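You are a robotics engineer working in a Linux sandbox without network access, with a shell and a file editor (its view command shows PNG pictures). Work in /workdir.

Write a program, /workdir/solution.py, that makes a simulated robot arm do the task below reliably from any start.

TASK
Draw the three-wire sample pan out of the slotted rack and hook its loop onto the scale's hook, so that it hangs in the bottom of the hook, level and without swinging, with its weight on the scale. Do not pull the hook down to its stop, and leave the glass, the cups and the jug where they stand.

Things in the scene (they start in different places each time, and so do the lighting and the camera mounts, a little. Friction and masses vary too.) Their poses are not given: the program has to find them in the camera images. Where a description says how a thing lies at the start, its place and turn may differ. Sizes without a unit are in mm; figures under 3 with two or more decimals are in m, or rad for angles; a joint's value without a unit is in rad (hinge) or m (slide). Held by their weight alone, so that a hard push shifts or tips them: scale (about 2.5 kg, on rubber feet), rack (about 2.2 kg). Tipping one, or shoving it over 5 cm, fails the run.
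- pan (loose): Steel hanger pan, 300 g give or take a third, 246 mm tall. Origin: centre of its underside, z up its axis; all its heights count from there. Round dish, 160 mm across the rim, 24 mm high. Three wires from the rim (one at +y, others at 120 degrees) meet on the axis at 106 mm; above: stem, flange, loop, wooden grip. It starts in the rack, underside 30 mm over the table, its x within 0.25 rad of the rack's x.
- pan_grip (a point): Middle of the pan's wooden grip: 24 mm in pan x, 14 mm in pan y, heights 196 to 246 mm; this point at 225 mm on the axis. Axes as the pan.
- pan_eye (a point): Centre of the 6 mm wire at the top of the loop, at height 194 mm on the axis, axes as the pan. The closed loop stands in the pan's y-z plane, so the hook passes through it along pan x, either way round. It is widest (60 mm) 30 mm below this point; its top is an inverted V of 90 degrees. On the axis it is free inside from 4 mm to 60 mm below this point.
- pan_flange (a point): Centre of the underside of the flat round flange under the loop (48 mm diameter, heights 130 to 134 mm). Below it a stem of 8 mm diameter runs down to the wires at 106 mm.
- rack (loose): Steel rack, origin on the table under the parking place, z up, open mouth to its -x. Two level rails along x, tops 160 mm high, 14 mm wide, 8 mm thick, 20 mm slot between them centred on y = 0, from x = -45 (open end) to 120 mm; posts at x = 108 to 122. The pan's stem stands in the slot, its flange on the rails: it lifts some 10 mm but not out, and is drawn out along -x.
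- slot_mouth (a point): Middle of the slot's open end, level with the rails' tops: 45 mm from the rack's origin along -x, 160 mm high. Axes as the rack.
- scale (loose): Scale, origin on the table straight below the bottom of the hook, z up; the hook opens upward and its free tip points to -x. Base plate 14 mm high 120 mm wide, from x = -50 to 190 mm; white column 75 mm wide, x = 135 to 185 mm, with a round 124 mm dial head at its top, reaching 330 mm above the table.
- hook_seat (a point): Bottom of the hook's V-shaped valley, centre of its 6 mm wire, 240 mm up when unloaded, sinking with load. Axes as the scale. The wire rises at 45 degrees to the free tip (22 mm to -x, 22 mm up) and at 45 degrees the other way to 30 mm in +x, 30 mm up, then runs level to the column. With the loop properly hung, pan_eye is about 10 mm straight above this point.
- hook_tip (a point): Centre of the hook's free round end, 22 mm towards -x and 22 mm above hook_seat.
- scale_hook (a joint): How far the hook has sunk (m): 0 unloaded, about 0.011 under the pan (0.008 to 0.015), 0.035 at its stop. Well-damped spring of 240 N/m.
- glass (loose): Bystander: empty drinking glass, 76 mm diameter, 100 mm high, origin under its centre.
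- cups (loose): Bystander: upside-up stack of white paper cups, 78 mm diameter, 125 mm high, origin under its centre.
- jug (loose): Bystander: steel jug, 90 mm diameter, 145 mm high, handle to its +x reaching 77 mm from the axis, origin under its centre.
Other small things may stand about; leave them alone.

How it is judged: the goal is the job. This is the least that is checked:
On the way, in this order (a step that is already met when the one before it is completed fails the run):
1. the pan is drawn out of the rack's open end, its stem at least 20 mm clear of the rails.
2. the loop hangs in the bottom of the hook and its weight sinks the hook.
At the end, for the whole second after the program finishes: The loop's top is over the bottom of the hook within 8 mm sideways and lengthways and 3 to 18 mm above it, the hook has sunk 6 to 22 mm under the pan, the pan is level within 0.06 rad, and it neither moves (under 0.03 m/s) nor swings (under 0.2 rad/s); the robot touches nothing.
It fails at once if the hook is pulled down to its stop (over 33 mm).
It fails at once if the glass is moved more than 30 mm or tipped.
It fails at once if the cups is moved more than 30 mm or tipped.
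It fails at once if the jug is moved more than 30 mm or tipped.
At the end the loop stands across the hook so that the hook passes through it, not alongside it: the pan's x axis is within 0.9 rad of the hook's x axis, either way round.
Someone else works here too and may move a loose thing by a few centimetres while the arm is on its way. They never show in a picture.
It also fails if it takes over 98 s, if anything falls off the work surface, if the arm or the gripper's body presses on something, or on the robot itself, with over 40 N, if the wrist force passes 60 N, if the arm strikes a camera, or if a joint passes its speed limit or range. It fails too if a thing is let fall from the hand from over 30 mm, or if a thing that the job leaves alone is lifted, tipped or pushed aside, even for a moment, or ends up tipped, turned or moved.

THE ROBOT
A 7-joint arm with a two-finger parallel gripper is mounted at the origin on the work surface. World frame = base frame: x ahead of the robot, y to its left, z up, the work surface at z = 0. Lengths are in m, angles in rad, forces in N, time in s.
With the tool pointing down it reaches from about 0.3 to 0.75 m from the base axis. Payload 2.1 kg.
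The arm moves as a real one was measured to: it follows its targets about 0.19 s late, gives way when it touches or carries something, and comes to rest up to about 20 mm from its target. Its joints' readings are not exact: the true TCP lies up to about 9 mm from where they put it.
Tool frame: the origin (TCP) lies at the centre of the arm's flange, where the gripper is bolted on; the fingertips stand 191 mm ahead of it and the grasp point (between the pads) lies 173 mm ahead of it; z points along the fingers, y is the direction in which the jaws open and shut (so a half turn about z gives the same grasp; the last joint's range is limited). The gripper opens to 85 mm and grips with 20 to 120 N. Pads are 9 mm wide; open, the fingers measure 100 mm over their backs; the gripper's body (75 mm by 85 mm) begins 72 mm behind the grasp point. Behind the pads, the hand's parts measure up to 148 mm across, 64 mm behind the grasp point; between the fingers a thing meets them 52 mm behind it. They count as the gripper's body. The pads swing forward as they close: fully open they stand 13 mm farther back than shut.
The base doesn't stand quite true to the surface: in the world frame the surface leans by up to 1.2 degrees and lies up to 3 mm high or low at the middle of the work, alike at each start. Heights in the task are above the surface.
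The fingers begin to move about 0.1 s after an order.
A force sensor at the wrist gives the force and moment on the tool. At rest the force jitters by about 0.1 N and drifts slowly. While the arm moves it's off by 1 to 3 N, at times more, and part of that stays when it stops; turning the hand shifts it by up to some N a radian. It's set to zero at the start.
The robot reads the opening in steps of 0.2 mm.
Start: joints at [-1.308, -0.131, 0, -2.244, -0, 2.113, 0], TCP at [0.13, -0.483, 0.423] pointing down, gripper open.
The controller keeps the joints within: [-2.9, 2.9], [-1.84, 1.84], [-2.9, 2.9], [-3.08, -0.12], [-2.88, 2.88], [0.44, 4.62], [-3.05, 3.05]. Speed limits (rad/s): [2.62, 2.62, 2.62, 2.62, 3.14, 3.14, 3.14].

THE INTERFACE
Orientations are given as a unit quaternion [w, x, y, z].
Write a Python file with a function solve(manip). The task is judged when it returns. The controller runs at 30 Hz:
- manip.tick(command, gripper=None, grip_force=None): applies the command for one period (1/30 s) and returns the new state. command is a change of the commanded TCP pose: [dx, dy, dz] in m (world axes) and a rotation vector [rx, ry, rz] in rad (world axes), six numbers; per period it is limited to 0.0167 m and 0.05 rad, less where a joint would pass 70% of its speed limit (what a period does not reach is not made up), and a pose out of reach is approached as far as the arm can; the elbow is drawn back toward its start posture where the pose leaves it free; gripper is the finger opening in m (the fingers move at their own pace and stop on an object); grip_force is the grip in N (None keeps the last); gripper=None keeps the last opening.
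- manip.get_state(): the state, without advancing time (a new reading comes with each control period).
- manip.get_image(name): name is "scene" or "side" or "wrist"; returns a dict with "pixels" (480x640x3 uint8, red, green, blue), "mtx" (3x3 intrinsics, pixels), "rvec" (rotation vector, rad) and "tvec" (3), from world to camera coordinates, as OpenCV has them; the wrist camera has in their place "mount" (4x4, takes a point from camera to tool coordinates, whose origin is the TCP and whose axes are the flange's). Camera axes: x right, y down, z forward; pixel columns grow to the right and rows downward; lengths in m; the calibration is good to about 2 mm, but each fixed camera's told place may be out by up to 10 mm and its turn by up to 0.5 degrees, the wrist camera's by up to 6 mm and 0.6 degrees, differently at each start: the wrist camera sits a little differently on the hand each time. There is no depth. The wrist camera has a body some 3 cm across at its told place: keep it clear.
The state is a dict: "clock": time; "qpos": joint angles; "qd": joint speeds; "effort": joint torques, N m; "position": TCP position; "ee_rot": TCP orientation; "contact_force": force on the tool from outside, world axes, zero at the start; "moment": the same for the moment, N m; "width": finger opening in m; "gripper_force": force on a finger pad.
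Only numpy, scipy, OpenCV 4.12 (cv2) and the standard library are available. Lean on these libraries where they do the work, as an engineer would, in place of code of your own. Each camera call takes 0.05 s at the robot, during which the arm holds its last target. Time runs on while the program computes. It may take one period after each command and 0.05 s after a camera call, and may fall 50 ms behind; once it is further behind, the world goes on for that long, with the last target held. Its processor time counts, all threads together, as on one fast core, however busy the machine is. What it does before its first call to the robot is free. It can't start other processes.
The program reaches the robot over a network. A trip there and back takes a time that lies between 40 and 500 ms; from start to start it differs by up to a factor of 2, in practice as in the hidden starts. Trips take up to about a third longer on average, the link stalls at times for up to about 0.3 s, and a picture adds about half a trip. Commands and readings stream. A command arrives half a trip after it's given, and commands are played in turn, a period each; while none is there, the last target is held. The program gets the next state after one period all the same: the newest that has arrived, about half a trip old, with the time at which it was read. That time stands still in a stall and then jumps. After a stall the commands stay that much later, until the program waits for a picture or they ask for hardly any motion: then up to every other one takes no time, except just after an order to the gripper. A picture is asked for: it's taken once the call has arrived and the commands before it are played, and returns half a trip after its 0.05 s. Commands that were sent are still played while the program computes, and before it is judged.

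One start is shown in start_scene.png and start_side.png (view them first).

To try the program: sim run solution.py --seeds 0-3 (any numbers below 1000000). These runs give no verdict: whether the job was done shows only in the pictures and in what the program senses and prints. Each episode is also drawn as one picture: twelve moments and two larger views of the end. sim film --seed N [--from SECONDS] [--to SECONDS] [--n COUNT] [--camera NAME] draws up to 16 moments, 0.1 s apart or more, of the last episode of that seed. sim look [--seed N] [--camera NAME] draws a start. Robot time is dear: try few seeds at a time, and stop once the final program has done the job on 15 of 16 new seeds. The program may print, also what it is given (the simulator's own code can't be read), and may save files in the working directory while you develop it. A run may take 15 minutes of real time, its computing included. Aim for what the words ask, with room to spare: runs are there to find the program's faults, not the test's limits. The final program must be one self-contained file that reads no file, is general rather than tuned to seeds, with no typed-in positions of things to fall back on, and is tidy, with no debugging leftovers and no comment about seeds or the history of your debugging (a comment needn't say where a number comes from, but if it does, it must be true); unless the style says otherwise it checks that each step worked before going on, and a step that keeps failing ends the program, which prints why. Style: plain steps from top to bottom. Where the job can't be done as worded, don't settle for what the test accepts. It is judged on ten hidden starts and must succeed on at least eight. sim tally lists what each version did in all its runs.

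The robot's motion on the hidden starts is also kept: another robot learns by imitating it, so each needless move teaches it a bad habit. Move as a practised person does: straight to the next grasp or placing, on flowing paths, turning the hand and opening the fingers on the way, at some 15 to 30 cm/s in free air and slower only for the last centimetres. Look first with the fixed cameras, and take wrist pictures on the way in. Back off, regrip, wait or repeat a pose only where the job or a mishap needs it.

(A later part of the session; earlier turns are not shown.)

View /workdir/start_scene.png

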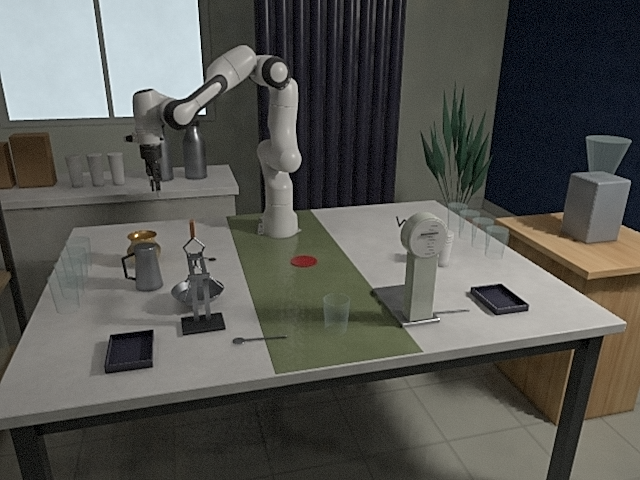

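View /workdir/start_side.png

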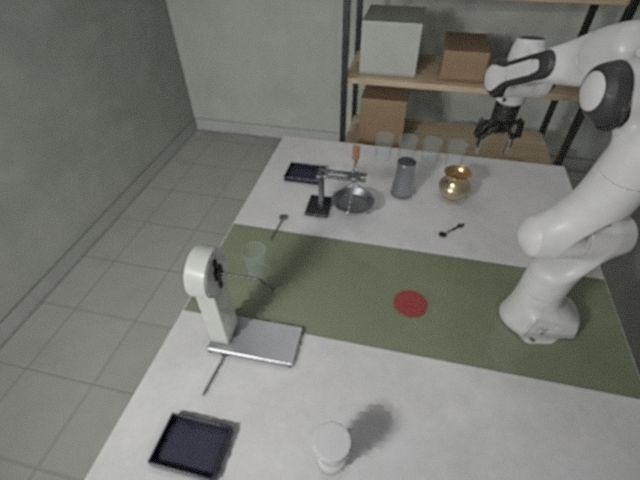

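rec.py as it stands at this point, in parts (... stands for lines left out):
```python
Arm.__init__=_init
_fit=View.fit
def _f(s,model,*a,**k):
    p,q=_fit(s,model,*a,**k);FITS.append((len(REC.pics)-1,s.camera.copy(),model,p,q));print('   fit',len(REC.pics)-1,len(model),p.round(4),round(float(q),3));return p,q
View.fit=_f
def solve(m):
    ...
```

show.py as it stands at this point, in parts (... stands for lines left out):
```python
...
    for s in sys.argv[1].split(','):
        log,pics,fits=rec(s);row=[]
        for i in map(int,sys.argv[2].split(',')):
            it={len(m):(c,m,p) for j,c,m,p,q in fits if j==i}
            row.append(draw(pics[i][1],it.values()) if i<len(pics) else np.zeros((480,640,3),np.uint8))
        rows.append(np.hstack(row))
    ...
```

```bash
cd /workdir; cat > top.py <<'E'
from util import *; import solution as S
T=[]
for s in range(16):
    d=load(s);p=d['side']
    class M:
        def get_image(self,n): return d[n]
    V=[S.fixed_view(M(),n) for n in('scene','side')]
    r,q1=S.find_on_table(V,S.RACK_FAR,.16);c,q2=S.find_on_table(V,S.SCALE_FAR,.24);print(s,r[[0,1,3]],c[[0,1,3]],q1,q2)
    X,Y=np.meshgrid(np.arange(.1,.9,.002),np.arange(.65,-.65,-.002))
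    uv=cv2.projectPoints(np.c_[X.ravel(),Y.ravel(),0*X.ravel()],p['rvec'],p['tvec'],p['mtx'],None)[0].reshape(*X.shape,2).astype(np.float32)
    o=cv2.remap(p['pixels'][:,:,::-1].copy(),uv,None,cv2.INTER_LINEAR)
    px=lambda q:(int((q[0]-.1)/.002),int((.65-q[1])/.002))
    side=np.sign(r[1]-c[1])
    for q in (S.shifted(r,-.105),S.shifted(r,-.105,-side*.12),S.shifted(c,-.075,side*.1),S.shifted(c,-.06)): cv2.circle(o,px(q),40,(0,0,255),1)
    T.append(o)
cv2.imwrite('pics/z.png',np.vstack([np.hstack([T[i] for i in r]) for r in((0,1,3,4,5),(7,9,10,12,13),(14,15,11,8,6))]))
E
python3 top.py
```

View /workdir/pics/z.png

```text
0 [0.5914 0.1858 0.19  ] [ 0.5878 -0.3045 -0.34  ] 0.5348658 0.36341348
1 [ 0.6839 -0.1977 -0.06  ] [0.6041 0.2998 0.32  ] 0.45086145 0.43911988
2 [ 0.5235  0.1848 -0.28  ] [ 0.6106 -0.1733 -0.26  ] 0.5567933 0.36973572
3 [ 0.5888 -0.2946 -0.21  ] [0.6031 0.3353 0.04  ] 0.5593256 0.38448358
4 [ 0.5369  0.2305 -0.22  ] [ 0.6093 -0.3112 -0.3   ] 0.45016307 0.34079236
5 [ 0.5921 -0.2967 -0.28  ] [ 0.6356  0.1762 -0.17  ] 0.5374267 0.4038015
6 [ 0.5999  0.2194 -0.09  ] [ 0.5677 -0.2457 -0.09  ] 0.39169294 0.38693058
7 [ 0.5908 -0.2029  0.3   ] [ 0.4594  0.2135 -0.21  ] 0.35979402 0.4787587
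8 [ 0.5577  0.1405 -0.09  ] [ 0.4609 -0.2282  0.2   ] 0.46697655 0.35101295
9 [ 0.5078 -0.2893  0.3   ] [0.6049 0.3457 0.19  ] 0.5420358 0.4337592
10 [0.6406 0.134  0.24  ] [ 0.5325 -0.3415 -0.24  ] 0.43737054 0.33492088
11 [ 0.4894  0.2452 -0.25  ] [ 0.454 -0.15  -0.34 ] 0.502036 0.42268175
12 [ 0.4947 -0.1267 -0.27  ] [ 0.6548  0.1471 -0.23  ] 0.32691073 0.42197067
13 [ 0.6154 -0.1559 -0.34  ] [ 0.5648  0.1741 -0.17  ] 0.37874633 0.4250056
14 [ 0.6813 -0.1504  0.17  ] [0.6702 0.1595 0.28  ] 0.39969173 0.4196409
15 [ 0.6694  0.1585 -0.09  ] [ 0.4879 -0.2715 -0.32  ] 0.5643335 0.35886663
```

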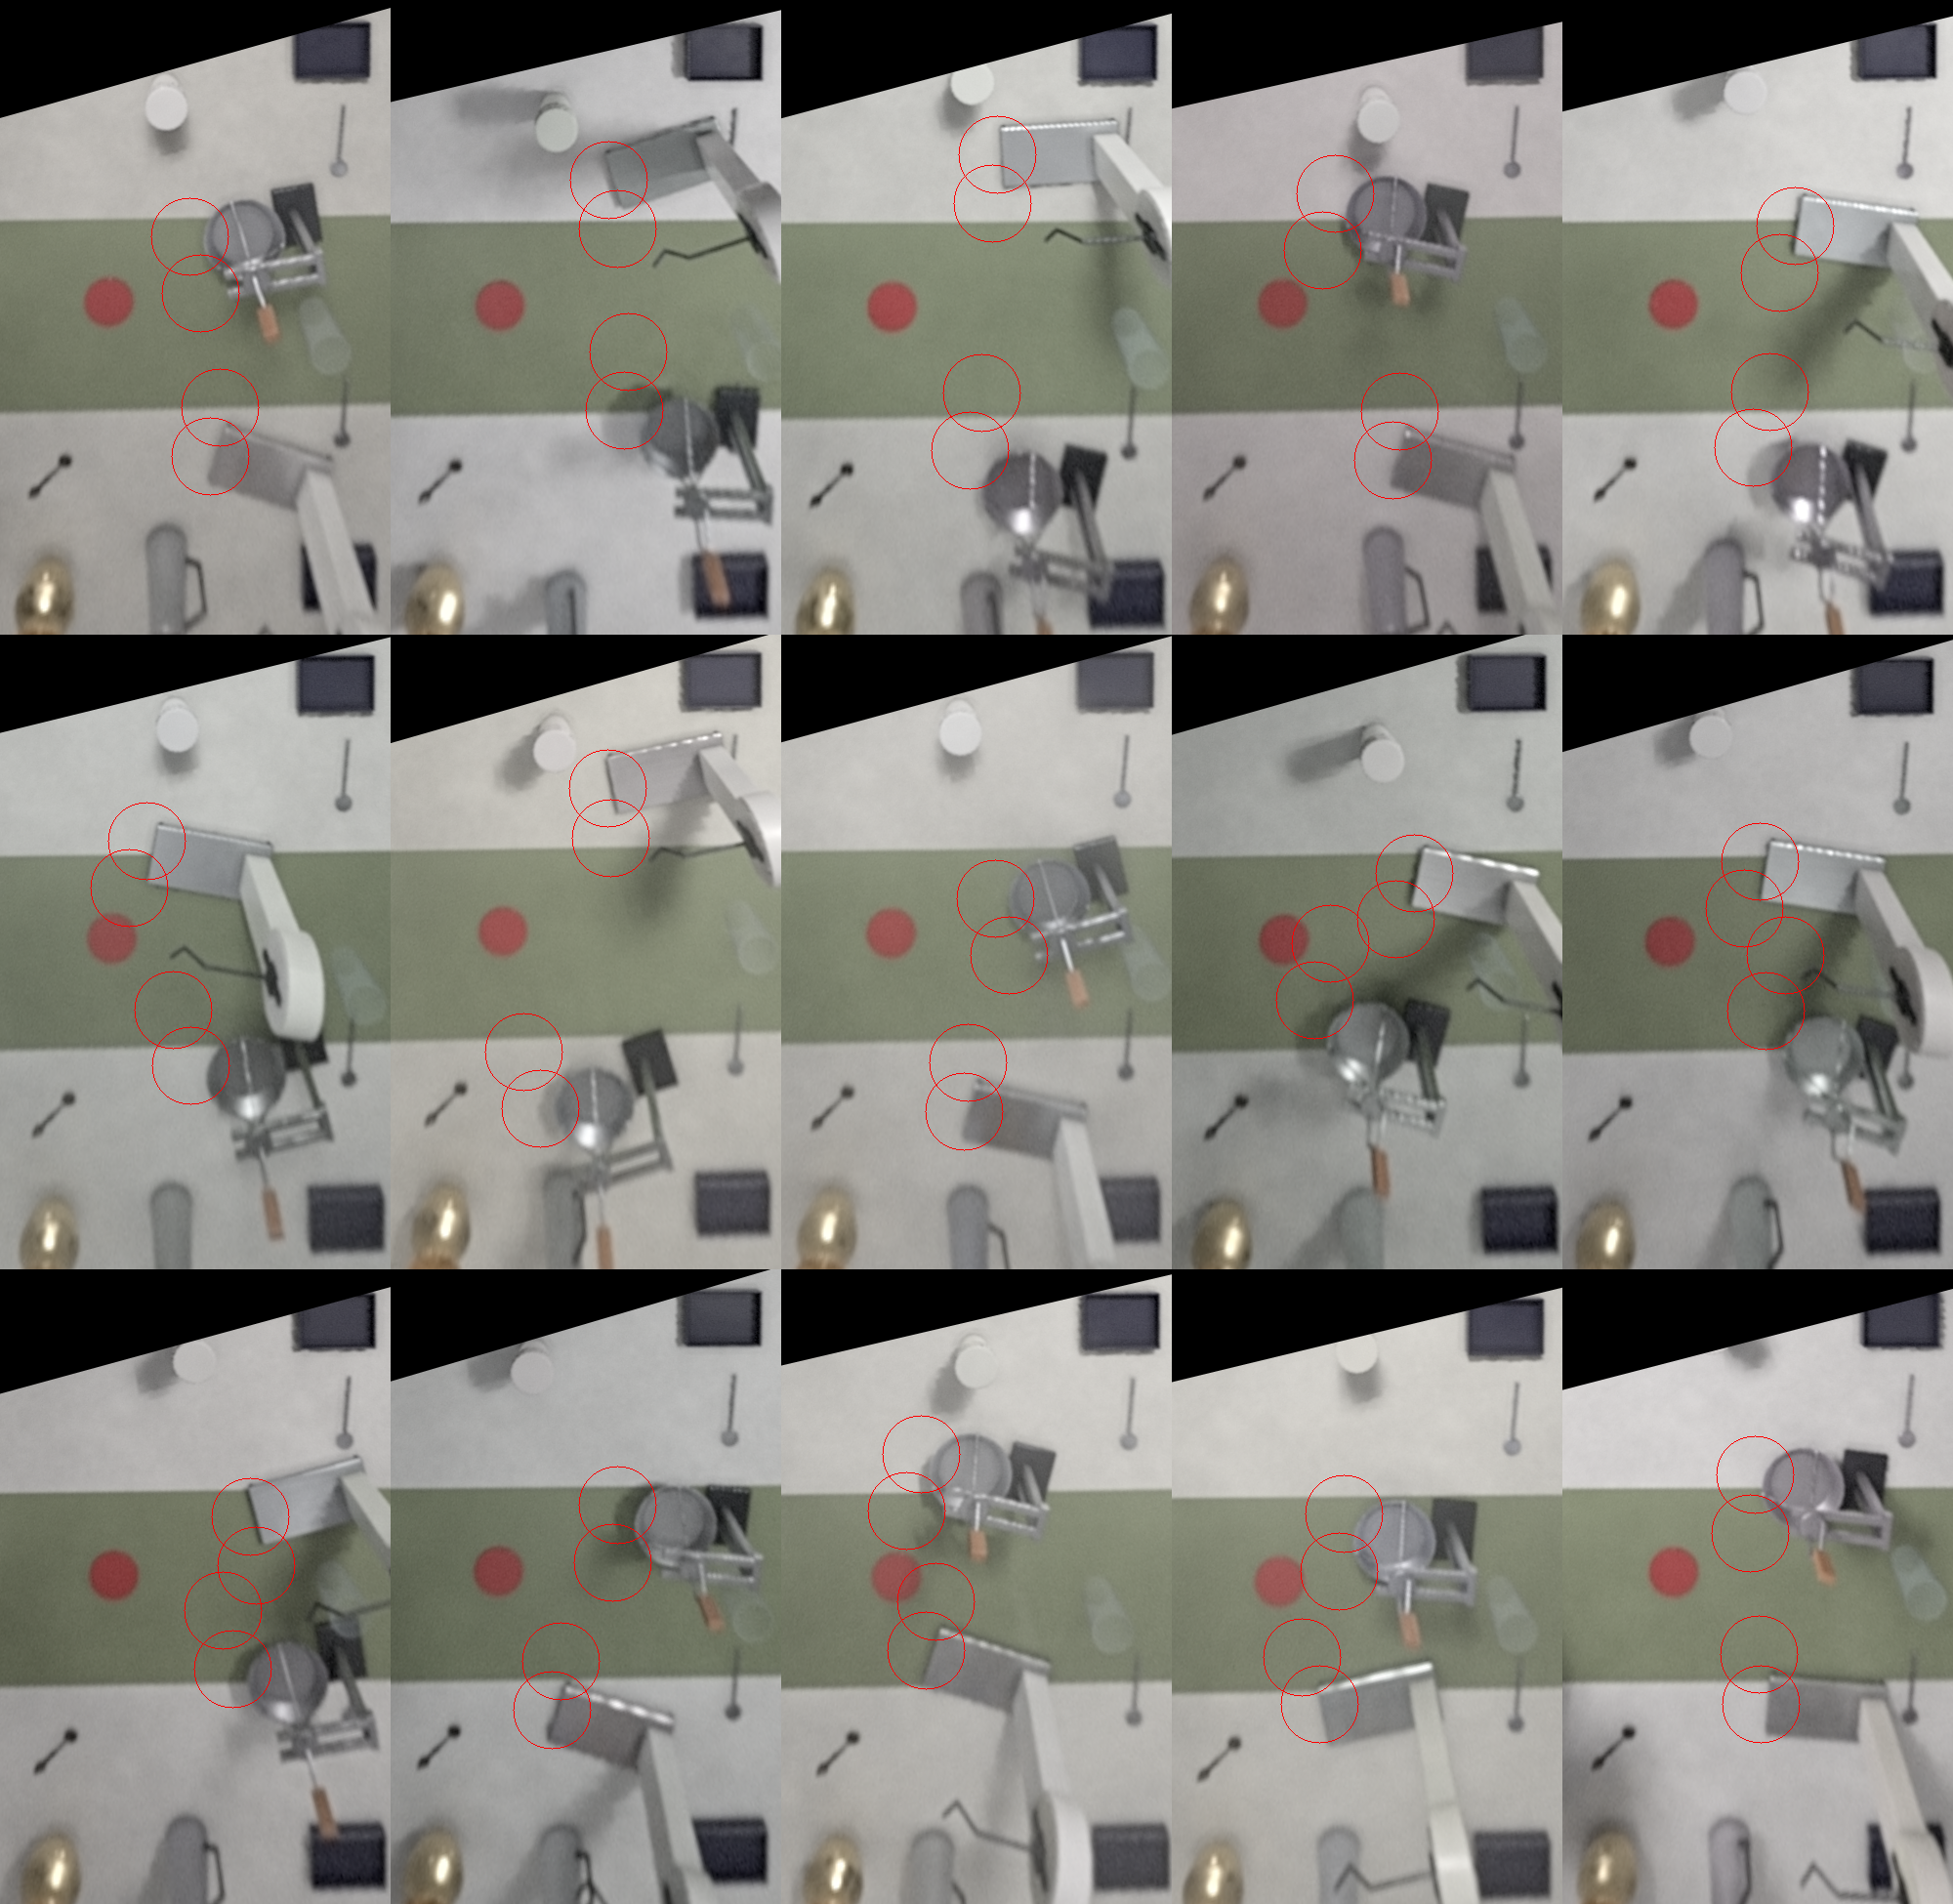

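```bash
cd /workdir; cat > solution.py <<'E'
"""Draw the hanger pan out of its rack and hang it on the scale's hook.

The fixed cameras give the rough places of rack and scale, the wrist camera the exact ones;
both by fitting edge models. The hand holds the grip leaning back, so that the wrist camera
looks through the loop at the hook.

A pose is (x, y, z, yaw, pitch, roll). The hand's is that of the grasp point, with zero angles
when it points down; the pan's is that of its eye, the scale's that of the hook's seat, and the
rack's that of the parking place at the height of the rails.
"""
from collections import deque

import cv2
import numpy as np
from scipy import ndimage, optimize
from scipy.spatial.transform import Rotation

cv2.setNumThreads(1)

RATE = 30
TRIES = 3
FLANGE_TO_HAND = np.array([[1, 0, 0, 0], [0, -1, 0, 0], [0, 0, -1, 0.173], [0, 0, 0, 1]])
HAND_PITCH = -np.radians(30)
OPEN, AJAR, GRIP_FORCE = 0.085, 0.050, 60

RAIL_HEIGHT, SEAT_HEIGHT = 0.160, 0.240
EYE_OVER_RAILS, GRASP_OVER_EYE = 0.064, 0.031
# Heights of the pan's eye over the unloaded hook's seat.
LOOK_HEIGHT, THREAD_HEIGHT, HOVER_HEIGHT, TOUCH_HEIGHT, LOWEST_HEIGHT = 0.081, 0.046, 0.030, 0.010, -0.016


class Failure(Exception):
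    """A step did not work; the message says why."""


# ---------------------------------------------------------------- poses

def frame(pose):
    """The 4x4 matrix of a pose, or of each in an array of poses."""
    pose = np.asarray(pose, float)
    matrix = np.zeros(pose.shape[:-1] + (4, 4))
    matrix[..., :3, :3] = Rotation.from_euler("ZYX", pose[..., 3:]).as_matrix()
    matrix[..., :3, 3], matrix[..., 3, 3] = pose[..., :3], 1
    return matrix


def pose_of(matrix):
    return np.r_[matrix[:3, 3], Rotation.from_matrix(matrix[:3, :3]).as_euler("ZYX")]


def shifted(pose, x=0.0, y=0.0, z=0.0):
    """The pose moved along its heading, to the left of that, and up."""
    return pose + np.r_[Rotation.from_euler("z", pose[3]).apply([x, y, z]), 0, 0, 0]


def offset(pose, origin):
    """The shift that takes origin to pose."""
    return Rotation.from_euler("z", -origin[3]).apply(pose[:3] - origin[:3])


def grid(centre, reach, step):
    """Poses on a grid about a centre; reach and step are for x, y, z and yaw."""
    axes = [np.arange(-r, r + 1e-9, s) if r else [0] for r, s in zip(reach, step)]
    return centre + np.stack(np.meshgrid(*axes, [0], [0], indexing="ij"), -1)


# ---------------------------------------------------------------- edge models
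# One row per edge point: its place, its direction and, for a wire's flank, the signed radius.
# They are written in mm and kept in m.

def line(a, b, count, radius=0.0):
    a, b = np.array(a, float), np.array(b, float)
    points = a + (np.arange(count)[:, None] + 0.5) / count * (b - a)
    along = np.tile((b - a) / np.linalg.norm(b - a), (count, 1))
    return np.c_[points / 1000, along, np.full(count, radius / 1000)]


def wire(a, b, count, radius=2.8):
    return np.r_[line(a, b, count, radius), line(a, b, count, -radius)]


def ring(centre, radius, count, u=(1, 0, 0), v=(0, 1, 0)):
    angle = np.linspace(0, 2 * np.pi, count, endpoint=False)[:, None]
    points = centre + radius * (np.cos(angle) * u + np.sin(angle) * v)
    return np.c_[points / 1000, np.cos(angle) * v - np.sin(angle) * u, np.zeros(count)]


def outline(corners, spacing):
    return np.vstack([line(a, b, max(2, round(np.linalg.norm(np.subtract(a, b)) / spacing)))
                      for a, b in zip(corners, corners[1:])])


def rect(x0, x1, y, z, spacing):
    return outline([(x0, -y, z), (x1, -y, z), (x1, y, z), (x0, y, z), (x0, -y, z)], spacing)


def model(origin_height, *parts):
    edges = np.vstack(parts)
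    edges[:, 2] -= origin_height / 1000
    return edges


SIDES = (-1, 1)
SCALE_FAR = model(
    240, outline([(-22, 0, 262), (0, 0, 240), (30, 0, 270), (125, 0, 270)], 9),
    rect(-50, 190, 60, 14, 26),
    *[ring((x, 0, 268), 62, 12, u=(0, 0, 1)) for x in (135, 185)],
    *[line((x, s * 37.5, 20), (x, s * 37.5, 205), 5) for x in (135, 185) for s in SIDES])
RACK_FAR = model(
    160, rect(85, 160, 60, 12, 20), ring((0, 0, 54), 80, 20),
    *[line((-45, y, 158), (120, y, 158), 7) for y in (-24, -10, 10, 24)],
    *[line((115, y, 20), (115, y, 150), 4) for y in (-24, -10, 10, 24)])
OPEN_PADS = model(
    0, *[outline([(-4.5, s * 49, -5), (-4.5, s * 42.7, -5), (4.5, s * 42.7, -5), (4.5, s * 42.7, 36),
                  (-4.5, s * 42.7, 36), (-4.5, s * 42.7, -5)], 1.5) for s in SIDES])
DISH = model(194, ring((0, 0, 20), 78.3, 60), ring((0, 0, 1.3), 60.4, 30))
HANGER = model(
    194, ring((0, 0, 134), 24, 24),
    *[wire((0, s * 9, 185), (0, s * 30.3, 164), 8) for s in SIDES],
    *[wire((0, s * 30.3, 164), (0, s * 16, 134), 8) for s in SIDES])
GRIP = model(
    194, rect(-12, 12, 6.6, 246, 2.5),
    outline([(-12, -6.6, 246), (-12, -6.6, 198), (-12, 6.6, 198), (-12, 6.6, 246)], 4))
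PAN = np.r_[DISH, HANGER, GRIP, model(
    194, *[wire((78 * np.cos(a), 78 * np.sin(a), 24), (30 * np.cos(a), 30 * np.sin(a), 75), 8, 1.5)
           for a in np.radians([90, 210])])]
RAILS = model(
    160, *[outline([(-25, s * 10, 160), (-45, s * 10, 160), (-45, s * 24, 160), (-15, s * 24, 160)], 3)
           for s in SIDES],
    *[line((30, y, 160), (105, y, 160), 14) for y in (-24, -10, 10, 24)])
HOOK = model(
    240, ring((-22, 0, 262), 3, 12, u=(0.707, 0, 0.707)),
    wire((-22, 0, 262), (0, 0, 240), 6), wire((0, 0, 240), (30, 0, 270), 20))
SCALE = np.r_[HOOK, model(
    240, wire((30, 0, 270), (70, 0, 270), 8), rect(-50, 190, 58, 14, 7),
    outline([(135, -36.6, 200), (135, -36.6, 17.5), (135, 36.6, 17.5), (135, 36.6, 200)], 7))]
# Corners of what the shut hand hides from the wrist camera.
FINGERS = np.array([(-5, s * y, z) for s in SIDES for y, z in ((16, -19), (26, 25))]) / 1000
LINKS = np.array([(-14, s * y, z) for s in SIDES for y, z in ((45, 50), (70, 85), (30, 110))]) / 1000


# ---------------------------------------------------------------- seeing

class View:
    """A picture as maps of edge directions (as doubled angles), with its camera's frame."""

    def __init__(self, picture, camera):
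        self.mtx, self.camera = picture["mtx"], camera
        image = np.sqrt(cv2.GaussianBlur(picture["pixels"].astype(np.float32), (0, 0), 0.8))
        gx, gy = cv2.Sobel(image, -1, 1, 0, scale=1 / 8), cv2.Sobel(image, -1, 0, 1, scale=1 / 8)
        mean = np.full((1, 3), 1 / 3, np.float32)
        xx, yy, xy = (cv2.transform(g, mean) for g in (gx * gx, gy * gy, gx * gy))
        power = (xx + yy)[..., None]
        direction = np.dstack([xx - yy, 2 * xy]) / (power + 0.01)
        self.sharp = direction * np.sqrt(np.sqrt(power))
        self.broad = cv2.GaussianBlur(direction, (0, 0), 2.5)

    def to_image(self, poses):
        return self.mtx @ np.linalg.inv(self.camera)[:3] @ frame(poses)

    def project(self, edges, poses):
        """Pixels and image normals of a model's edge points, one row per pose."""
        matrices, edges = self.to_image(poses).astype(np.float32).transpose(1, 0, 2), edges.astype(np.float32)
        x, y, z = matrices[..., :3] @ edges[:, :3].T + matrices[..., 3:]
        dx, dy, dz = matrices[..., :3] @ edges[:, 3:6].T
        u, v = x / z, y / z
        nu, nv = v * dz - dy, dx - u * dz
        length = np.sqrt(nu * nu + nv * nv) + 1e-6
        nu, nv = nu / length, nv / length
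        flank = edges[:, 6] * float(self.mtx[0, 0]) / z
        return u + flank * nu, v + flank * nv, nu, nv

    def score(self, edges, poses, edge_map):
        """How well the picture's edges lie along the model's, for each pose."""
        u, v, nu, nv = self.project(edges, poses.reshape(-1, 6))
        seen = cv2.remap(edge_map, u, v, cv2.INTER_LINEAR)
        agreement = seen[..., 0] * (nu * nu - nv * nv) + seen[..., 1] * 2 * nu * nv
        return agreement.mean(1).reshape(poses.shape[:-1])

    def blank(self, points, pose):
        """Forget the edges within the outline of something that stands in front."""
        seen = np.c_[points[:, :3], np.ones(len(points))] @ self.to_image(pose).T
        hull = cv2.convexHull((seen[:, :2] / seen[:, 2:]).astype(np.int32))
        for edge_map in (self.sharp, self.broad):
            cv2.fillConvexPoly(edge_map, hull, 0)
            cv2.polylines(edge_map, [hull], True, 0, thickness=10)

    def fit(self, edges, guess, reach):
        """The best pose within reach of the guess, and its score."""
        free = np.diag(reach)[np.flatnonzero(reach)]
        best = optimize.differential_evolution(
            lambda x: -self.score(edges, guess + x.T @ free, self.sharp), [(-1, 1)] * len(free),
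            x0=np.zeros(len(free)), strategy="randtobest1bin", popsize=20, maxiter=50, tol=0.005,
            recombination=0.9, polish=False, seed=0, updating="deferred", vectorized=True)
        return guess + best.x @ free, -best.fun

    def search(self, edges, poses, reach):
        """Fit from the most promising places of a grid and keep the best."""
        starts = peaks(poses, self.score(edges[::2], poses, self.broad), 2)
        return max((self.fit(edges, start, reach) for start in starts), key=lambda fit: fit[1])


def peaks(poses, scores, count):
    is_peak = scores == ndimage.maximum_filter(scores, 5)
    return poses[is_peak][np.argsort(-scores[is_peak])[:count]]


def fixed_view(manip, name):
    picture = manip.get_image(name)
    to_camera = np.eye(4)
    to_camera[:3, :3], to_camera[:3, 3] = cv2.Rodrigues(picture["rvec"])[0], picture["tvec"]
    return View(picture, np.linalg.inv(to_camera))


def find_on_table(views, edges, height):
    """Search the arm's reach in both fixed cameras for a thing that faces the robot."""
    poses = grid([0.54, 0, height, 0, 0, 0], (0.24, 0.495, 0, 0.9), (0.015, 0.015, 0, 0.15))[..., 0, 0, :]
    scores = [view.score(edges, poses, view.broad) for view in views]
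    # The cameras' told places are not exact, so each may put the thing one step off.
    total = sum(s + ndimage.maximum_filter(s, (3, 3, 1, 1)) for s in scores)
    candidates = []
    for peak in peaks(poses, total, 5):
        near = grid(peak, (0.028, 0.028, 0, 0.16), (0.004, 0.004, 0, 0.04)).reshape(-1, 6)
        scores = [view.score(edges, near, view.sharp) for view in views]
        candidates.append((np.mean([s.max() for s in scores]), [near[s.argmax()] for s in scores]))
    score, found = max(candidates, key=lambda candidate: candidate[0])
    # Each camera is trusted across its line of sight.
    rays = [p[:3] - view.camera[:3, 3] for p, view in zip(found, views)]
    across = np.array([[-ray[1], ray[0]] for ray in rays])
    pose = np.mean(found, 0)
    pose[:2] = np.linalg.solve(across, [a @ p[:2] for a, p in zip(across, found)])
    return pose, score


# ---------------------------------------------------------------- moving

class Arm:
    """Leads the hand along smooth paths and trims out the arm's sag and friction."""

    LEVER = np.array([1, 1, 1, 0.2, 0.2, 0.2])  # weighs angles against lengths
    TRIM_RATE = 1.5  # 1/s
    TRAIL = 24  # periods by which the readings may trail the commands

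    def __init__(self, manip):
        self.manip = manip
        self.state = manip.get_state()
        self.force = np.array(self.state["contact_force"])
        self.aim, self.sent = self.pose(), self.flange()
        self.trail = deque([self.aim], maxlen=self.TRAIL)
        self.trim = np.zeros(6)
        self.mount = None  # the wrist camera's frame in the hand's

    def flange(self):
        matrix = np.eye(4)
        matrix[:3, :3] = Rotation.from_quat(np.roll(self.state["ee_rot"], -1)).as_matrix()
        matrix[:3, 3] = self.state["position"]
        return matrix

    def pose(self):
        return pose_of(self.flange() @ FLANGE_TO_HAND)

    def step(self, aim, gripper=None, trimming=True):
        self.aim = aim
        self.trail.append(aim)
        if trimming:
            # The readings are late, so the error counts from the nearest of the recent aims.
            errors = np.array(self.trail) - self.pose()
            error = errors[np.linalg.norm(errors * self.LEVER, axis=1).argmin()]
            most = 0.006 / self.LEVER
            self.trim += np.clip(error, -most, most) * self.TRIM_RATE / RATE
            self.trim = np.clip(self.trim, -4 * most, 4 * most)
        target = frame(aim + self.trim) @ np.linalg.inv(FLANGE_TO_HAND)
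        turn = Rotation.from_matrix(target[:3, :3] @ self.sent[:3, :3].T).as_rotvec()
        self.state = self.manip.tick(np.r_[target[:3, 3] - self.sent[:3, 3], turn],
                                     gripper=gripper, grip_force=GRIP_FORCE)
        self.sent = target
        self.force = 0.7 * self.force + 0.3 * np.array(self.state["contact_force"])

    def move(self, *legs, gripper=None, until=lambda: False):
        """Run through (pose, speed) legs with rounded corners. False if `until` cut it short."""
        poses, times = [self.aim], [0.0]
        for pose, speed in legs:
            times.append(times[-1] + np.linalg.norm((pose - poses[-1]) * self.LEVER) / speed + 1e-3)
            poses.append(pose)
        ticks = np.arange(-8, times[-1] * RATE + 9) / RATE
        path = np.column_stack([np.interp(ticks, times, column) for column in np.transpose(poses)])
        for aim in ndimage.gaussian_filter1d(path, 4, axis=0, mode="nearest", radius=8):
            self.step(aim, gripper)
            gripper = None
            if until():
                return False
        return True

    def hold(self, seconds, gripper=None, trimming=True):
        for _ in range(round(seconds * RATE)):
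            self.step(self.aim, gripper, trimming)
            gripper = None

    def pushed(self, newtons):
        """A test of whether the force on the hand has changed by that much from now on."""
        before = self.force
        return lambda: np.linalg.norm(self.force - before) > newtons

    def aim_here(self):
        """Take the hand's present pose as the aim, without moving it."""
        self.trim += self.aim - self.pose()
        self.aim = self.pose()
        self.trail.clear()

    def look(self, settle=0.35):
        """A wrist view. The first must show the open pads: they tell how the camera sits."""
        self.hold(settle, trimming=settle > 0)
        picture = self.manip.get_image("wrist")
        self.state = self.manip.get_state()
        self.trail.clear()
        view = View(picture, np.linalg.inv(FLANGE_TO_HAND) @ picture["mount"])
        if self.mount is None:
            places = grid(np.zeros(6), (0.01, 0.01, 0.008, 0), (0.001, 0.001, 0.002, 0))
            pads, score = view.search(OPEN_PADS, places, (0.002, 0.002, 0.004, 0.015, 0, 0))
            if score < 0.3:
                raise Failure("the wrist camera does not show the finger pads")
            self.mount = np.linalg.inv(frame(pads)) @ view.camera
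        view.camera = frame(self.pose()) @ self.mount
        return view


def hand_for(pan, held):
    """The hand's pose that gives the held pan this pose."""
    return pose_of(frame(pan) @ np.linalg.inv(held))


def pan_in_hand(arm, held):
    return pose_of(frame(arm.pose()) @ held)


# ---------------------------------------------------------------- the steps

def survey(manip):
    """Rough poses of rack and scale from the fixed cameras."""
    for _ in range(TRIES):
        views = [fixed_view(manip, name) for name in ("scene", "side")]
        rack, rack_score = find_on_table(views, RACK_FAR, RAIL_HEIGHT)
        scale, scale_score = find_on_table(views, SCALE_FAR, SEAT_HEIGHT)
        if min(rack_score, scale_score) > 0.2:
            return rack, scale
    raise Failure("the fixed cameras do not show both the rack and the scale")


def over_rack(rack):
    """The hand's pose for looking at the pan in its rack."""
    return shifted(np.r_[rack[:4], HAND_PITCH, 0], x=-0.055, z=0.16)


def reach_to_rack(arm, rack):
    """Arch over the table, above the scale's height, to look at the pan."""
    start, goal = arm.aim, over_rack(rack)
    rise, descent = start + 0.35 * (goal - start), start + 0.85 * (goal - start)
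    rise[2] = descent[2] = 0.34
    arm.move((rise, 0.28), (descent, 0.28), (goal, 0.16))


def locate_pan(view, rack):
    """Exact poses of pan and rack, or None if the view does not show them."""
    places = grid(shifted(np.r_[rack[:4], 0, 0], z=EYE_OVER_RAILS), (0.072, 0.072, 0, 0.3), (0.004, 0.004, 0, 0.1))
    pan, _ = view.search(PAN, places, (0.015, 0.008, 0.015, 0.15, 0, 0))
    pan, score = view.fit(PAN, pan, (0.005, 0.003, 0.005, 0.05, 0.035, 0.035))
    if score < 0.3:
        return None
    under_pan = np.r_[pan[:2], pan[2] - EYE_OVER_RAILS, rack[3], pan[4:]]
    rack, score = view.fit(RAILS, under_pan, (0.018, 0.014, 0, 0.2, 0, 0))
    return (pan, rack) if score > 0.2 else None


def grasp_pan(arm, rack):
    """Take the pan by its grip. Returns its frame in the hand's, and the rack's exact pose."""
    for _ in range(TRIES):
        found = locate_pan(arm.look(), rack)
        if found is None:
            print("the pan is not where it stood; looking for it again")
            rack, _ = survey(arm.manip)
        else:
            pan, rack = found
            grasp = shifted(np.r_[pan[:4], HAND_PITCH, pan[5]], z=GRASP_OVER_EYE)
            bumped = arm.pushed(6)
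            if arm.move((shifted(grasp, x=-0.012, z=0.02), 0.12), (grasp, 0.06), gripper=AJAR, until=bumped):
                arm.hold(0.3)
                arm.hold(1.1, gripper=0.0, trimming=False)
                if 0.010 < arm.state["width"] < 0.017 and not bumped():
                    arm.aim_here()
                    return np.linalg.inv(frame(arm.aim)) @ frame(pan), rack
            print("the fingers did not close cleanly on the grip; trying again")
            arm.hold(0.4, gripper=OPEN, trimming=False)
        arm.move((over_rack(rack), 0.15))
    raise Failure("could not take hold of the pan's grip")


def beside_hook(scale, rack):
    """The pan's pose for looking at the hook: short of it, on the rack's side, clear of the rack."""
    side = np.sign(offset(rack, scale)[1])
    for aside in (0.10, 0.08, 0.06):
        pan = shifted(np.r_[scale[:4], rack[4:]], x=-0.075, y=side * aside, z=LOOK_HEIGHT)
        if abs(offset(pan, rack)[1]) > 0.135:
            break
    return pan


def draw_out_and_carry(arm, held, rack, scale):
    """Lift the flange off the rails, draw the stem out, and swing wide of the rails to the scale."""
    parked, goal = pan_in_hand(arm, held), beside_hook(scale, rack)

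    def in_rack(x, y, lift):
        return np.r_[shifted(rack, x, y)[:2], parked[2] + lift, parked[3:]]

    ahead, aside, _ = offset(goal, rack)
    share = min(0.12 / abs(aside), 0.8)
    wide = in_rack(-0.1 + min(0, share * (ahead + 0.1)), share * aside, 0.085)
    wide[3:] += share * (goal - parked)[3:]
    slowing = goal + 0.03 * (wide - goal) / max(np.linalg.norm((wide - goal)[:3]), 0.03)
    legs = [(shifted(parked, z=0.005), 0.02), (in_rack(-0.06, 0, 0.005), 0.08), (in_rack(-0.1, 0, 0.025), 0.14),
            (wide, 0.22), (slowing, 0.26), (goal, 0.14)]
    arm.trim[2] += 0.007  # the arm gives way under the pan's weight
    if not arm.move(*[(hand_for(pan, held), speed) for pan, speed in legs], until=arm.pushed(12)):
        arm.move((arm.pose(), 0.25))
        raise Failure("the pan caught on something on its way out of the rack")


def locate_scale(arm, held, scale):
    """One view gives the pan's frame in the hand's and the scale's exact pose (None if not seen)."""
    view, hand = arm.look(), arm.pose()
    pan, score = view.fit(PAN, pan_in_hand(arm, held), (0.008, 0.006, 0.008, 0.05, 0.04, 0.04))
    if score < 0.3 or arm.state["width"] < 0.010:
        raise Failure("the pan is not in the hand as it was grasped")
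    for part, pose in ((DISH, pan), (np.r_[HANGER, GRIP], pan), (FINGERS, hand), (LINKS, hand)):
        view.blank(part, pose)
    places = grid(scale, (0.072, 0.072, 0, 0.2), (0.004, 0.004, 0, 0.04))
    scale, _ = view.search(SCALE, places, (0.014, 0.008, 0.012, 0.05, 0, 0))
    scale, score = view.fit(SCALE, scale, (0.006, 0.004, 0.006, 0.03, 0.03, 0.03))
    return np.linalg.inv(frame(hand)) @ frame(pan), scale if score > 0.25 else None


def locate_hook_in_loop(arm, held, scale):
    """The seat's pose as seen through the loop, or None if the hook is not there."""
    view, pan = arm.look(), pan_in_hand(arm, held)
    view.blank(GRIP, pan)
    seat, score = view.fit(HOOK, scale, (0.012, 0.012, 0, 0, 0, 0))
    return seat if score > 0.15 else None


def thread_loop(arm, held, rack, scale):
    """Pass the loop over the hook's tip. Returns the pan's frame in the hand's and the seat's pose."""
    for _ in range(TRIES):
        held, seen = locate_scale(arm, held, scale)
        if seen is None:
            print("the scale is not where it stood; looking for it again")
            views = [fixed_view(arm.manip, name) for name in ("scene", "side")]
            scale, score = find_on_table(views, SCALE_FAR, SEAT_HEIGHT)
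            if score < 0.2:
                raise Failure("no camera shows the scale")
        else:
            # Rack and scale both stand level: their mean tilt is the one the pan will hang at.
            scale = np.r_[seen[:4], (seen[4:] + rack[4:]) / 2]
            before, past_tip, hover = (hand_for(shifted(scale, x=x, z=z), held) for x, z in (
                (-0.062, THREAD_HEIGHT), (-0.018, THREAD_HEIGHT), (0, HOVER_HEIGHT)))
            if arm.move((before, 0.15), (past_tip, 0.05), (hover, 0.04), until=arm.pushed(3.5)):
                seat = locate_hook_in_loop(arm, held, scale)
                if seat is not None:
                    return held, seat
                arm.move((past_tip, 0.05))
            print("the hook did not pass through the loop; trying again")
            arm.move((before, 0.15))
        arm.move((hand_for(beside_hook(scale, rack), held), 0.15))
    raise Failure("could not get the loop over the hook")


def lower_onto_hook(arm, held, seat):
    """Sink the loop into the hook until the hook carries the pan."""
    carrying = arm.force[2]
    touch, lowest = (hand_for(shifted(seat, z=z), held) for z in (TOUCH_HEIGHT, LOWEST_HEIGHT))

    def hook_bears():
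        return arm.force[2] - carrying > 1.2 and arm.aim[2] < touch[2] - 0.008

    arm.move((touch, 0.03), (lowest, 0.015), until=hook_bears)
    arm.hold(0.5, trimming=False)
    if not hook_bears():
        raise Failure("the hook does not take the pan's weight")


def let_go(arm):
    """Ease the fingers off, so that the pan settles between them, and draw the hand back."""
    for width in np.linspace(0.012, 0.021, round(1.3 * RATE)):
        arm.step(arm.aim, gripper=width, trimming=False)
    arm.hold(0.3, gripper=AJAR, trimming=False)
    arm.move((shifted(arm.aim, x=-0.035, z=0.06), 0.15))


def watch_pan(arm, seat):
    """Check that the pan hangs in the hook's bottom, and wait for any swing to die away."""
    tilts, pan = [], seat
    arm.hold(0.35)
    while arm.state["clock"] < 90:
        pan, score = arm.look(settle=0).fit(PAN, pan, (0.012, 0.01, 0.012, 0.1, 0.06, 0.06))
        if score < 0.3 or np.linalg.norm(offset(pan, seat)) > 0.015:
            raise Failure("the pan does not hang in the bottom of the hook")
        tilts.append(pan[4:])
        if len(tilts) >= 14:
            return
    raise Failure("the pan keeps swinging")


def solve(manip):
    try:
        rack, scale = survey(manip)
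        arm = Arm(manip)
        reach_to_rack(arm, rack)
        held, rack = grasp_pan(arm, rack)
        draw_out_and_carry(arm, held, rack, scale)
        held, seat = thread_loop(arm, held, rack, scale)
        lower_onto_hook(arm, held, seat)
        let_go(arm)
        watch_pan(arm, seat)
        print("the pan hangs still on the hook")
    except Failure as failure:
        print("stopped:", failure)
E
python3 - <<'E'
s=open('/workdir/rec.py').read()
s=s.replace("print('   fit',len(REC.pics)-1,len(model),p.round(4),round(float(q),3))","print('fit',len(REC.pics)-1,'%.1f'%REC.pics[-1][2]['clock'],len(model),(p*1e3).round(1),round(float(q),2))")
s+='''
_sv=survey
def survey(m):
    r=_sv(m);print('survey',r[0]*1e3,r[1]*1e3);return r
'''
open('/workdir/rec.py','w').write(s)
s=open('/workdir/show.py').read()
s=s.replace("it={len(m):(c,m,p) for j,c,m,p,q in fits if j==i}","it={len(m):(c,m,p) for j,c,m,p,q in sorted(fits,key=lambda f:f[4]) if j==i}")
open('/workdir/show.py','w').write(s)
E
./run.sh 11-13; python3 show.py 11,12,13 2,3,4
```

View /workdir/pics/z.png

```text
seed 11: ran (32.99 s, 2.42 s of it while the program computed)
  peaks (forces smoothed over 0.04 s; joint_speed as a share of its limit): {'wrist_N': 3.61, 'joint_speed': 0.33}
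  printed:
    survey [ 489.398   245.1535  160.     -250.        0.        0.    ] [ 454.0319 -150.0395  240.     -340.        0.        0.    ]
    fit 2 6.4 140 [ 5.1  1.6 -0.5 -4.8  0.   0. ] 0.91
    fit 2 6.4 140 [  0.1   0.    6.1 -14.6   0.    0. ] 0.66
    fit 2 6.4 267 [ 487.4  262.9  228.9 -151.9    0.     0. ] 0.6
    fit 2 6.4 267 [ 488.5  246.2  219.4 -423.5    0.     0. ] 0.12
    fit 2 6.4 267 [ 487.4  262.9  228.9 -151.9    0.     0. ] 0.6
    fit 2 6.4 100 [ 485.4  265.1  164.9 -235.4    0.     0. ] 0.6
    fit 3 13.9 267 [ 410.3  -33.3  321.9 -317.2   -9.8    2.8] 0.54
    fit 3 13.9 244 [ 460.6 -158.1  242.2 -310.9    0.     0. ] 0.53
    fit 3 13.9 244 [ 422.8 -152.8  228.9 -310.     0.     0. ] 0.12
    fit 3 13.9 244 [ 457.2 -154.2  246.3 -308.7   -8.    -9.6] 0.59
    fit 4 17.9 64 [ 448.7 -151.1  246.3 -308.7   -4.    -4.8] 0.74
    fit 5 24.3 267 [ 451.3 -152.5  240.  -319.4   -5.5  -11.9] 0.55
    fit 6 24.9 267 [ 452.3 -152.6  241.  -308.3  -10.7  -10.5] 0.56
    fit 7 25.4 267 [ 452.2 -152.7  241.2 -310.9   -9.8  -10.5] 0.56
    fit 8 25.9 267 [ 452.2 -152.5  241.2 -315.2   -9.9  -10.8] 0.56
    fit 9 26.5 267 [ 452.2 -152.5  241.2 -315.2   -9.9  -10.8] 0.56
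    fit 10 27.1 267 [ 452.  -152.5  241.3 -311.5  -11.1  -10.6] 0.56
    fit 11 27.6 267 [ 452.  -152.5  241.3 -311.5  -11.1  -10.6] 0.56
    fit 12 28.2 267 [ 451.9 -152.5  241.4 -317.4   -9.7  -10.9] 0.56
    fit 13 28.7 267 [ 452.3 -152.7  241.  -309.4  -10.3  -10. ] 0.56
    fit 14 29.3 267 [ 451.8 -152.4  241.5 -311.2  -11.3  -10.4] 0.56
    fit 15 29.8 267 [ 452.1 -152.4  241.3 -312.    -9.6  -10.7] 0.56
    fit 16 30.3 267 [ 452.1 -152.6  241.1 -312.3  -10.7  -10. ] 0.56
    fit 17 30.9 267 [ 452.1 -152.5  241.3 -312.5  -10.5  -10. ] 0.56
    fit 18 31.5 267 [ 452.1 -152.5  241.3 -312.5  -10.5  -10. ] 0.56
    the pan hangs still on the hook
    rec 174099
seed 12: ran (33.22 s, 3.01 s of it while the program computed)
  peaks (forces smoothed over 0.04 s; joint_speed as a share of its limit): {'wrist_N': 4.16, 'joint_speed': 0.28}
  printed:
    survey [ 494.6571 -126.6829  160.     -270.        0.        0.    ] [ 654.83    147.1467  240.     -230.        0.        0.    ]
    fit 2 5.8 140 [-1.2 -1.   6.3  0.4  0.   0. ] 0.88
    fit 2 5.8 140 [-5.6 -2.9  7.2 -2.7  0.   0. ] 0.45
    fit 2 5.8 267 [ 499.9 -143.9  224.8 -440.4    0.     0. ] 0.62
    fit 2 5.8 267 [ 511.7 -142.6  214.9    3.4    0.     0. ] 0.18
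    fit 2 5.8 267 [ 501.9 -145.3  222.2 -462.7   10.1  -10.4] 0.65
    fit 2 5.8 100 [ 496.2 -141.3  158.2 -258.9   10.1  -10.4] 0.73
    fit 3 13.4 267 [ 546.7   64.4  316.4 -236.    11.8   -9.2] 0.46
    fit 3 13.4 244 [ 658.1  140.5  239.8 -241.     0.     0. ] 0.61
    fit 3 13.4 244 [ 626.4  144.2  251.9 -243.6    0.     0. ] 0.26
    fit 3 13.4 244 [ 653.4  139.3  244.3 -218.6  -15.7  -11.8] 0.68
    fit 4 17.5 64 [ 654.5  141.8  244.3 -218.6   -2.8  -11.1] 0.48
    fit 5 23.2 267 [ 653.7  141.3  239.  -229.2    0.1  -17.3] 0.55
    fit 6 23.8 267 [ 655.4  142.2  242.3 -225.2   -8.3  -16.8] 0.55
    fit 7 24.4 267 [ 655.4  142.2  242.2 -225.2   -9.   -17.3] 0.55
    fit 8 25.1 267 [ 655.4  142.2  242.2 -225.2   -9.   -17.3] 0.55
    fit 9 25.7 267 [ 655.6  142.2  242.  -227.    -7.4  -17.4] 0.55
    fit 10 26.4 267 [ 655.7  142.1  241.8 -226.3   -8.8  -17. ] 0.56
    fit 11 27.0 267 [ 655.5  142.2  242.1 -226.4   -8.   -17.1] 0.55
    fit 12 27.6 267 [ 655.5  142.2  242.1 -226.4   -8.   -17.1] 0.55
    fit 13 28.3 267 [ 655.7  142.2  241.9 -227.3   -7.6  -17.1] 0.55
    fit 14 28.9 267 [ 655.7  142.2  241.9 -227.3   -7.6  -17.1] 0.55
    fit 15 29.6 267 [ 655.8  142.2  241.8 -218.    -6.7  -17.7] 0.55
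    fit 16 30.3 267 [ 655.5  142.2  242.2 -226.    -7.8  -17.4] 0.55
    fit 17 31.0 267 [ 655.5  142.3  242.2 -218.8   -8.5  -17.3] 0.55
    fit 18 31.6 267 [ 655.5  142.3  242.1 -218.9   -7.4  -17.2] 0.55
    the pan hangs still on the hook
    rec 82336a
seed 13: ran (32.02 s, 2.31 s of it while the program computed)
  peaks (forces smoothed over 0.04 s; joint_speed as a share of its limit): {'wrist_N': 4.18, 'joint_speed': 0.22}
  printed:
    survey [ 615.4002 -155.9333  160.     -340.        0.        0.    ] [ 564.8359  174.0945  240.     -170.        0.        0.    ]
    fit 2 5.4 140 [ 0.9  2.6  4.  -3.2  0.   0. ] 0.86
    fit 2 5.4 140 [ -3.5   0.8  11.8 -13.6   0.    0. ] 0.53
    fit 2 5.4 267 [ 636.9 -167.8  226.6 -509.4    0.     0. ] 0.5
    fit 2 5.4 267 [ 647.6 -155.7  209.1 -297.2    0.     0. ] 0.16
    fit 2 5.4 267 [ 638.9 -168.8  224.8 -529.8   10.2  -13.5] 0.56
    fit 2 5.4 100 [ 630.8 -165.5  160.8 -331.5   10.2  -13.5] 0.5
    fit 3 12.9 267 [ 467.5   86.4  316.4 -157.6   20.   -16.1] 0.44
    fit 3 12.9 244 [ 573.6  165.6  243.6 -150.1    0.     0. ] 0.49
    fit 3 12.9 244 [ 515.2  160.5  243.5 -193.3    0.     0. ] 0.16
    fit 3 12.9 244 [ 579.2  166.7  238.5 -145.2   15.1   -7.7] 0.58
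    fit 4 17.1 64 [ 582.9  163.1  238.5 -145.2   12.7  -10.6] 0.45
    fit 5 22.8 267 [ 576.7  164.9  239.  -145.1   20.   -15.5] 0.46
    fit 6 23.4 267 [ 579.6  165.7  240.3 -143.4   15.5  -12.9] 0.45
    fit 7 24.0 267 [ 577.9  166.2  242.1 -143.     1.5  -18.6] 0.46
    fit 8 24.6 267 [ 577.6  166.3  242.3 -133.6    0.   -17.5] 0.46
    fit 9 25.2 267 [ 577.5  166.3  242.4 -141.1    0.8  -18.5] 0.46
    fit 10 25.7 267 [ 577.8  166.3  242.1 -137.8    1.7  -18.7] 0.46
    fit 11 26.2 267 [ 577.9  166.1  242.  -140.8    1.3  -18.4] 0.46
    fit 12 26.9 267 [ 577.5  166.3  242.4 -138.9    0.7  -18.3] 0.46
    fit 13 27.5 267 [ 578.2  166.1  241.7 -141.8    2.8  -18.9] 0.46
    fit 14 28.1 267 [ 577.5  166.3  242.4 -138.1    0.4  -18.4] 0.46
    fit 15 28.7 267 [ 577.5  166.3  242.4 -138.1    0.4  -18.4] 0.46
    fit 16 29.4 267 [ 577.5  166.3  242.4 -138.6    0.3  -18.1] 0.46
    fit 17 29.9 267 [ 577.7  166.3  242.4 -140.3    1.4  -18.3] 0.46
    fit 18 30.4 267 [ 577.7  166.3  242.4 -140.3    1.4  -18.3] 0.46
    the pan hangs still on the hook
    rec f5341d
seed 11 drawn, picture: /workdir/pics/film_26_11.png
seed 12 drawn, picture: /workdir/pics/film_26_12.png
seed 13 drawn, picture: /workdir/pics/film_26_13.png
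3 run
```

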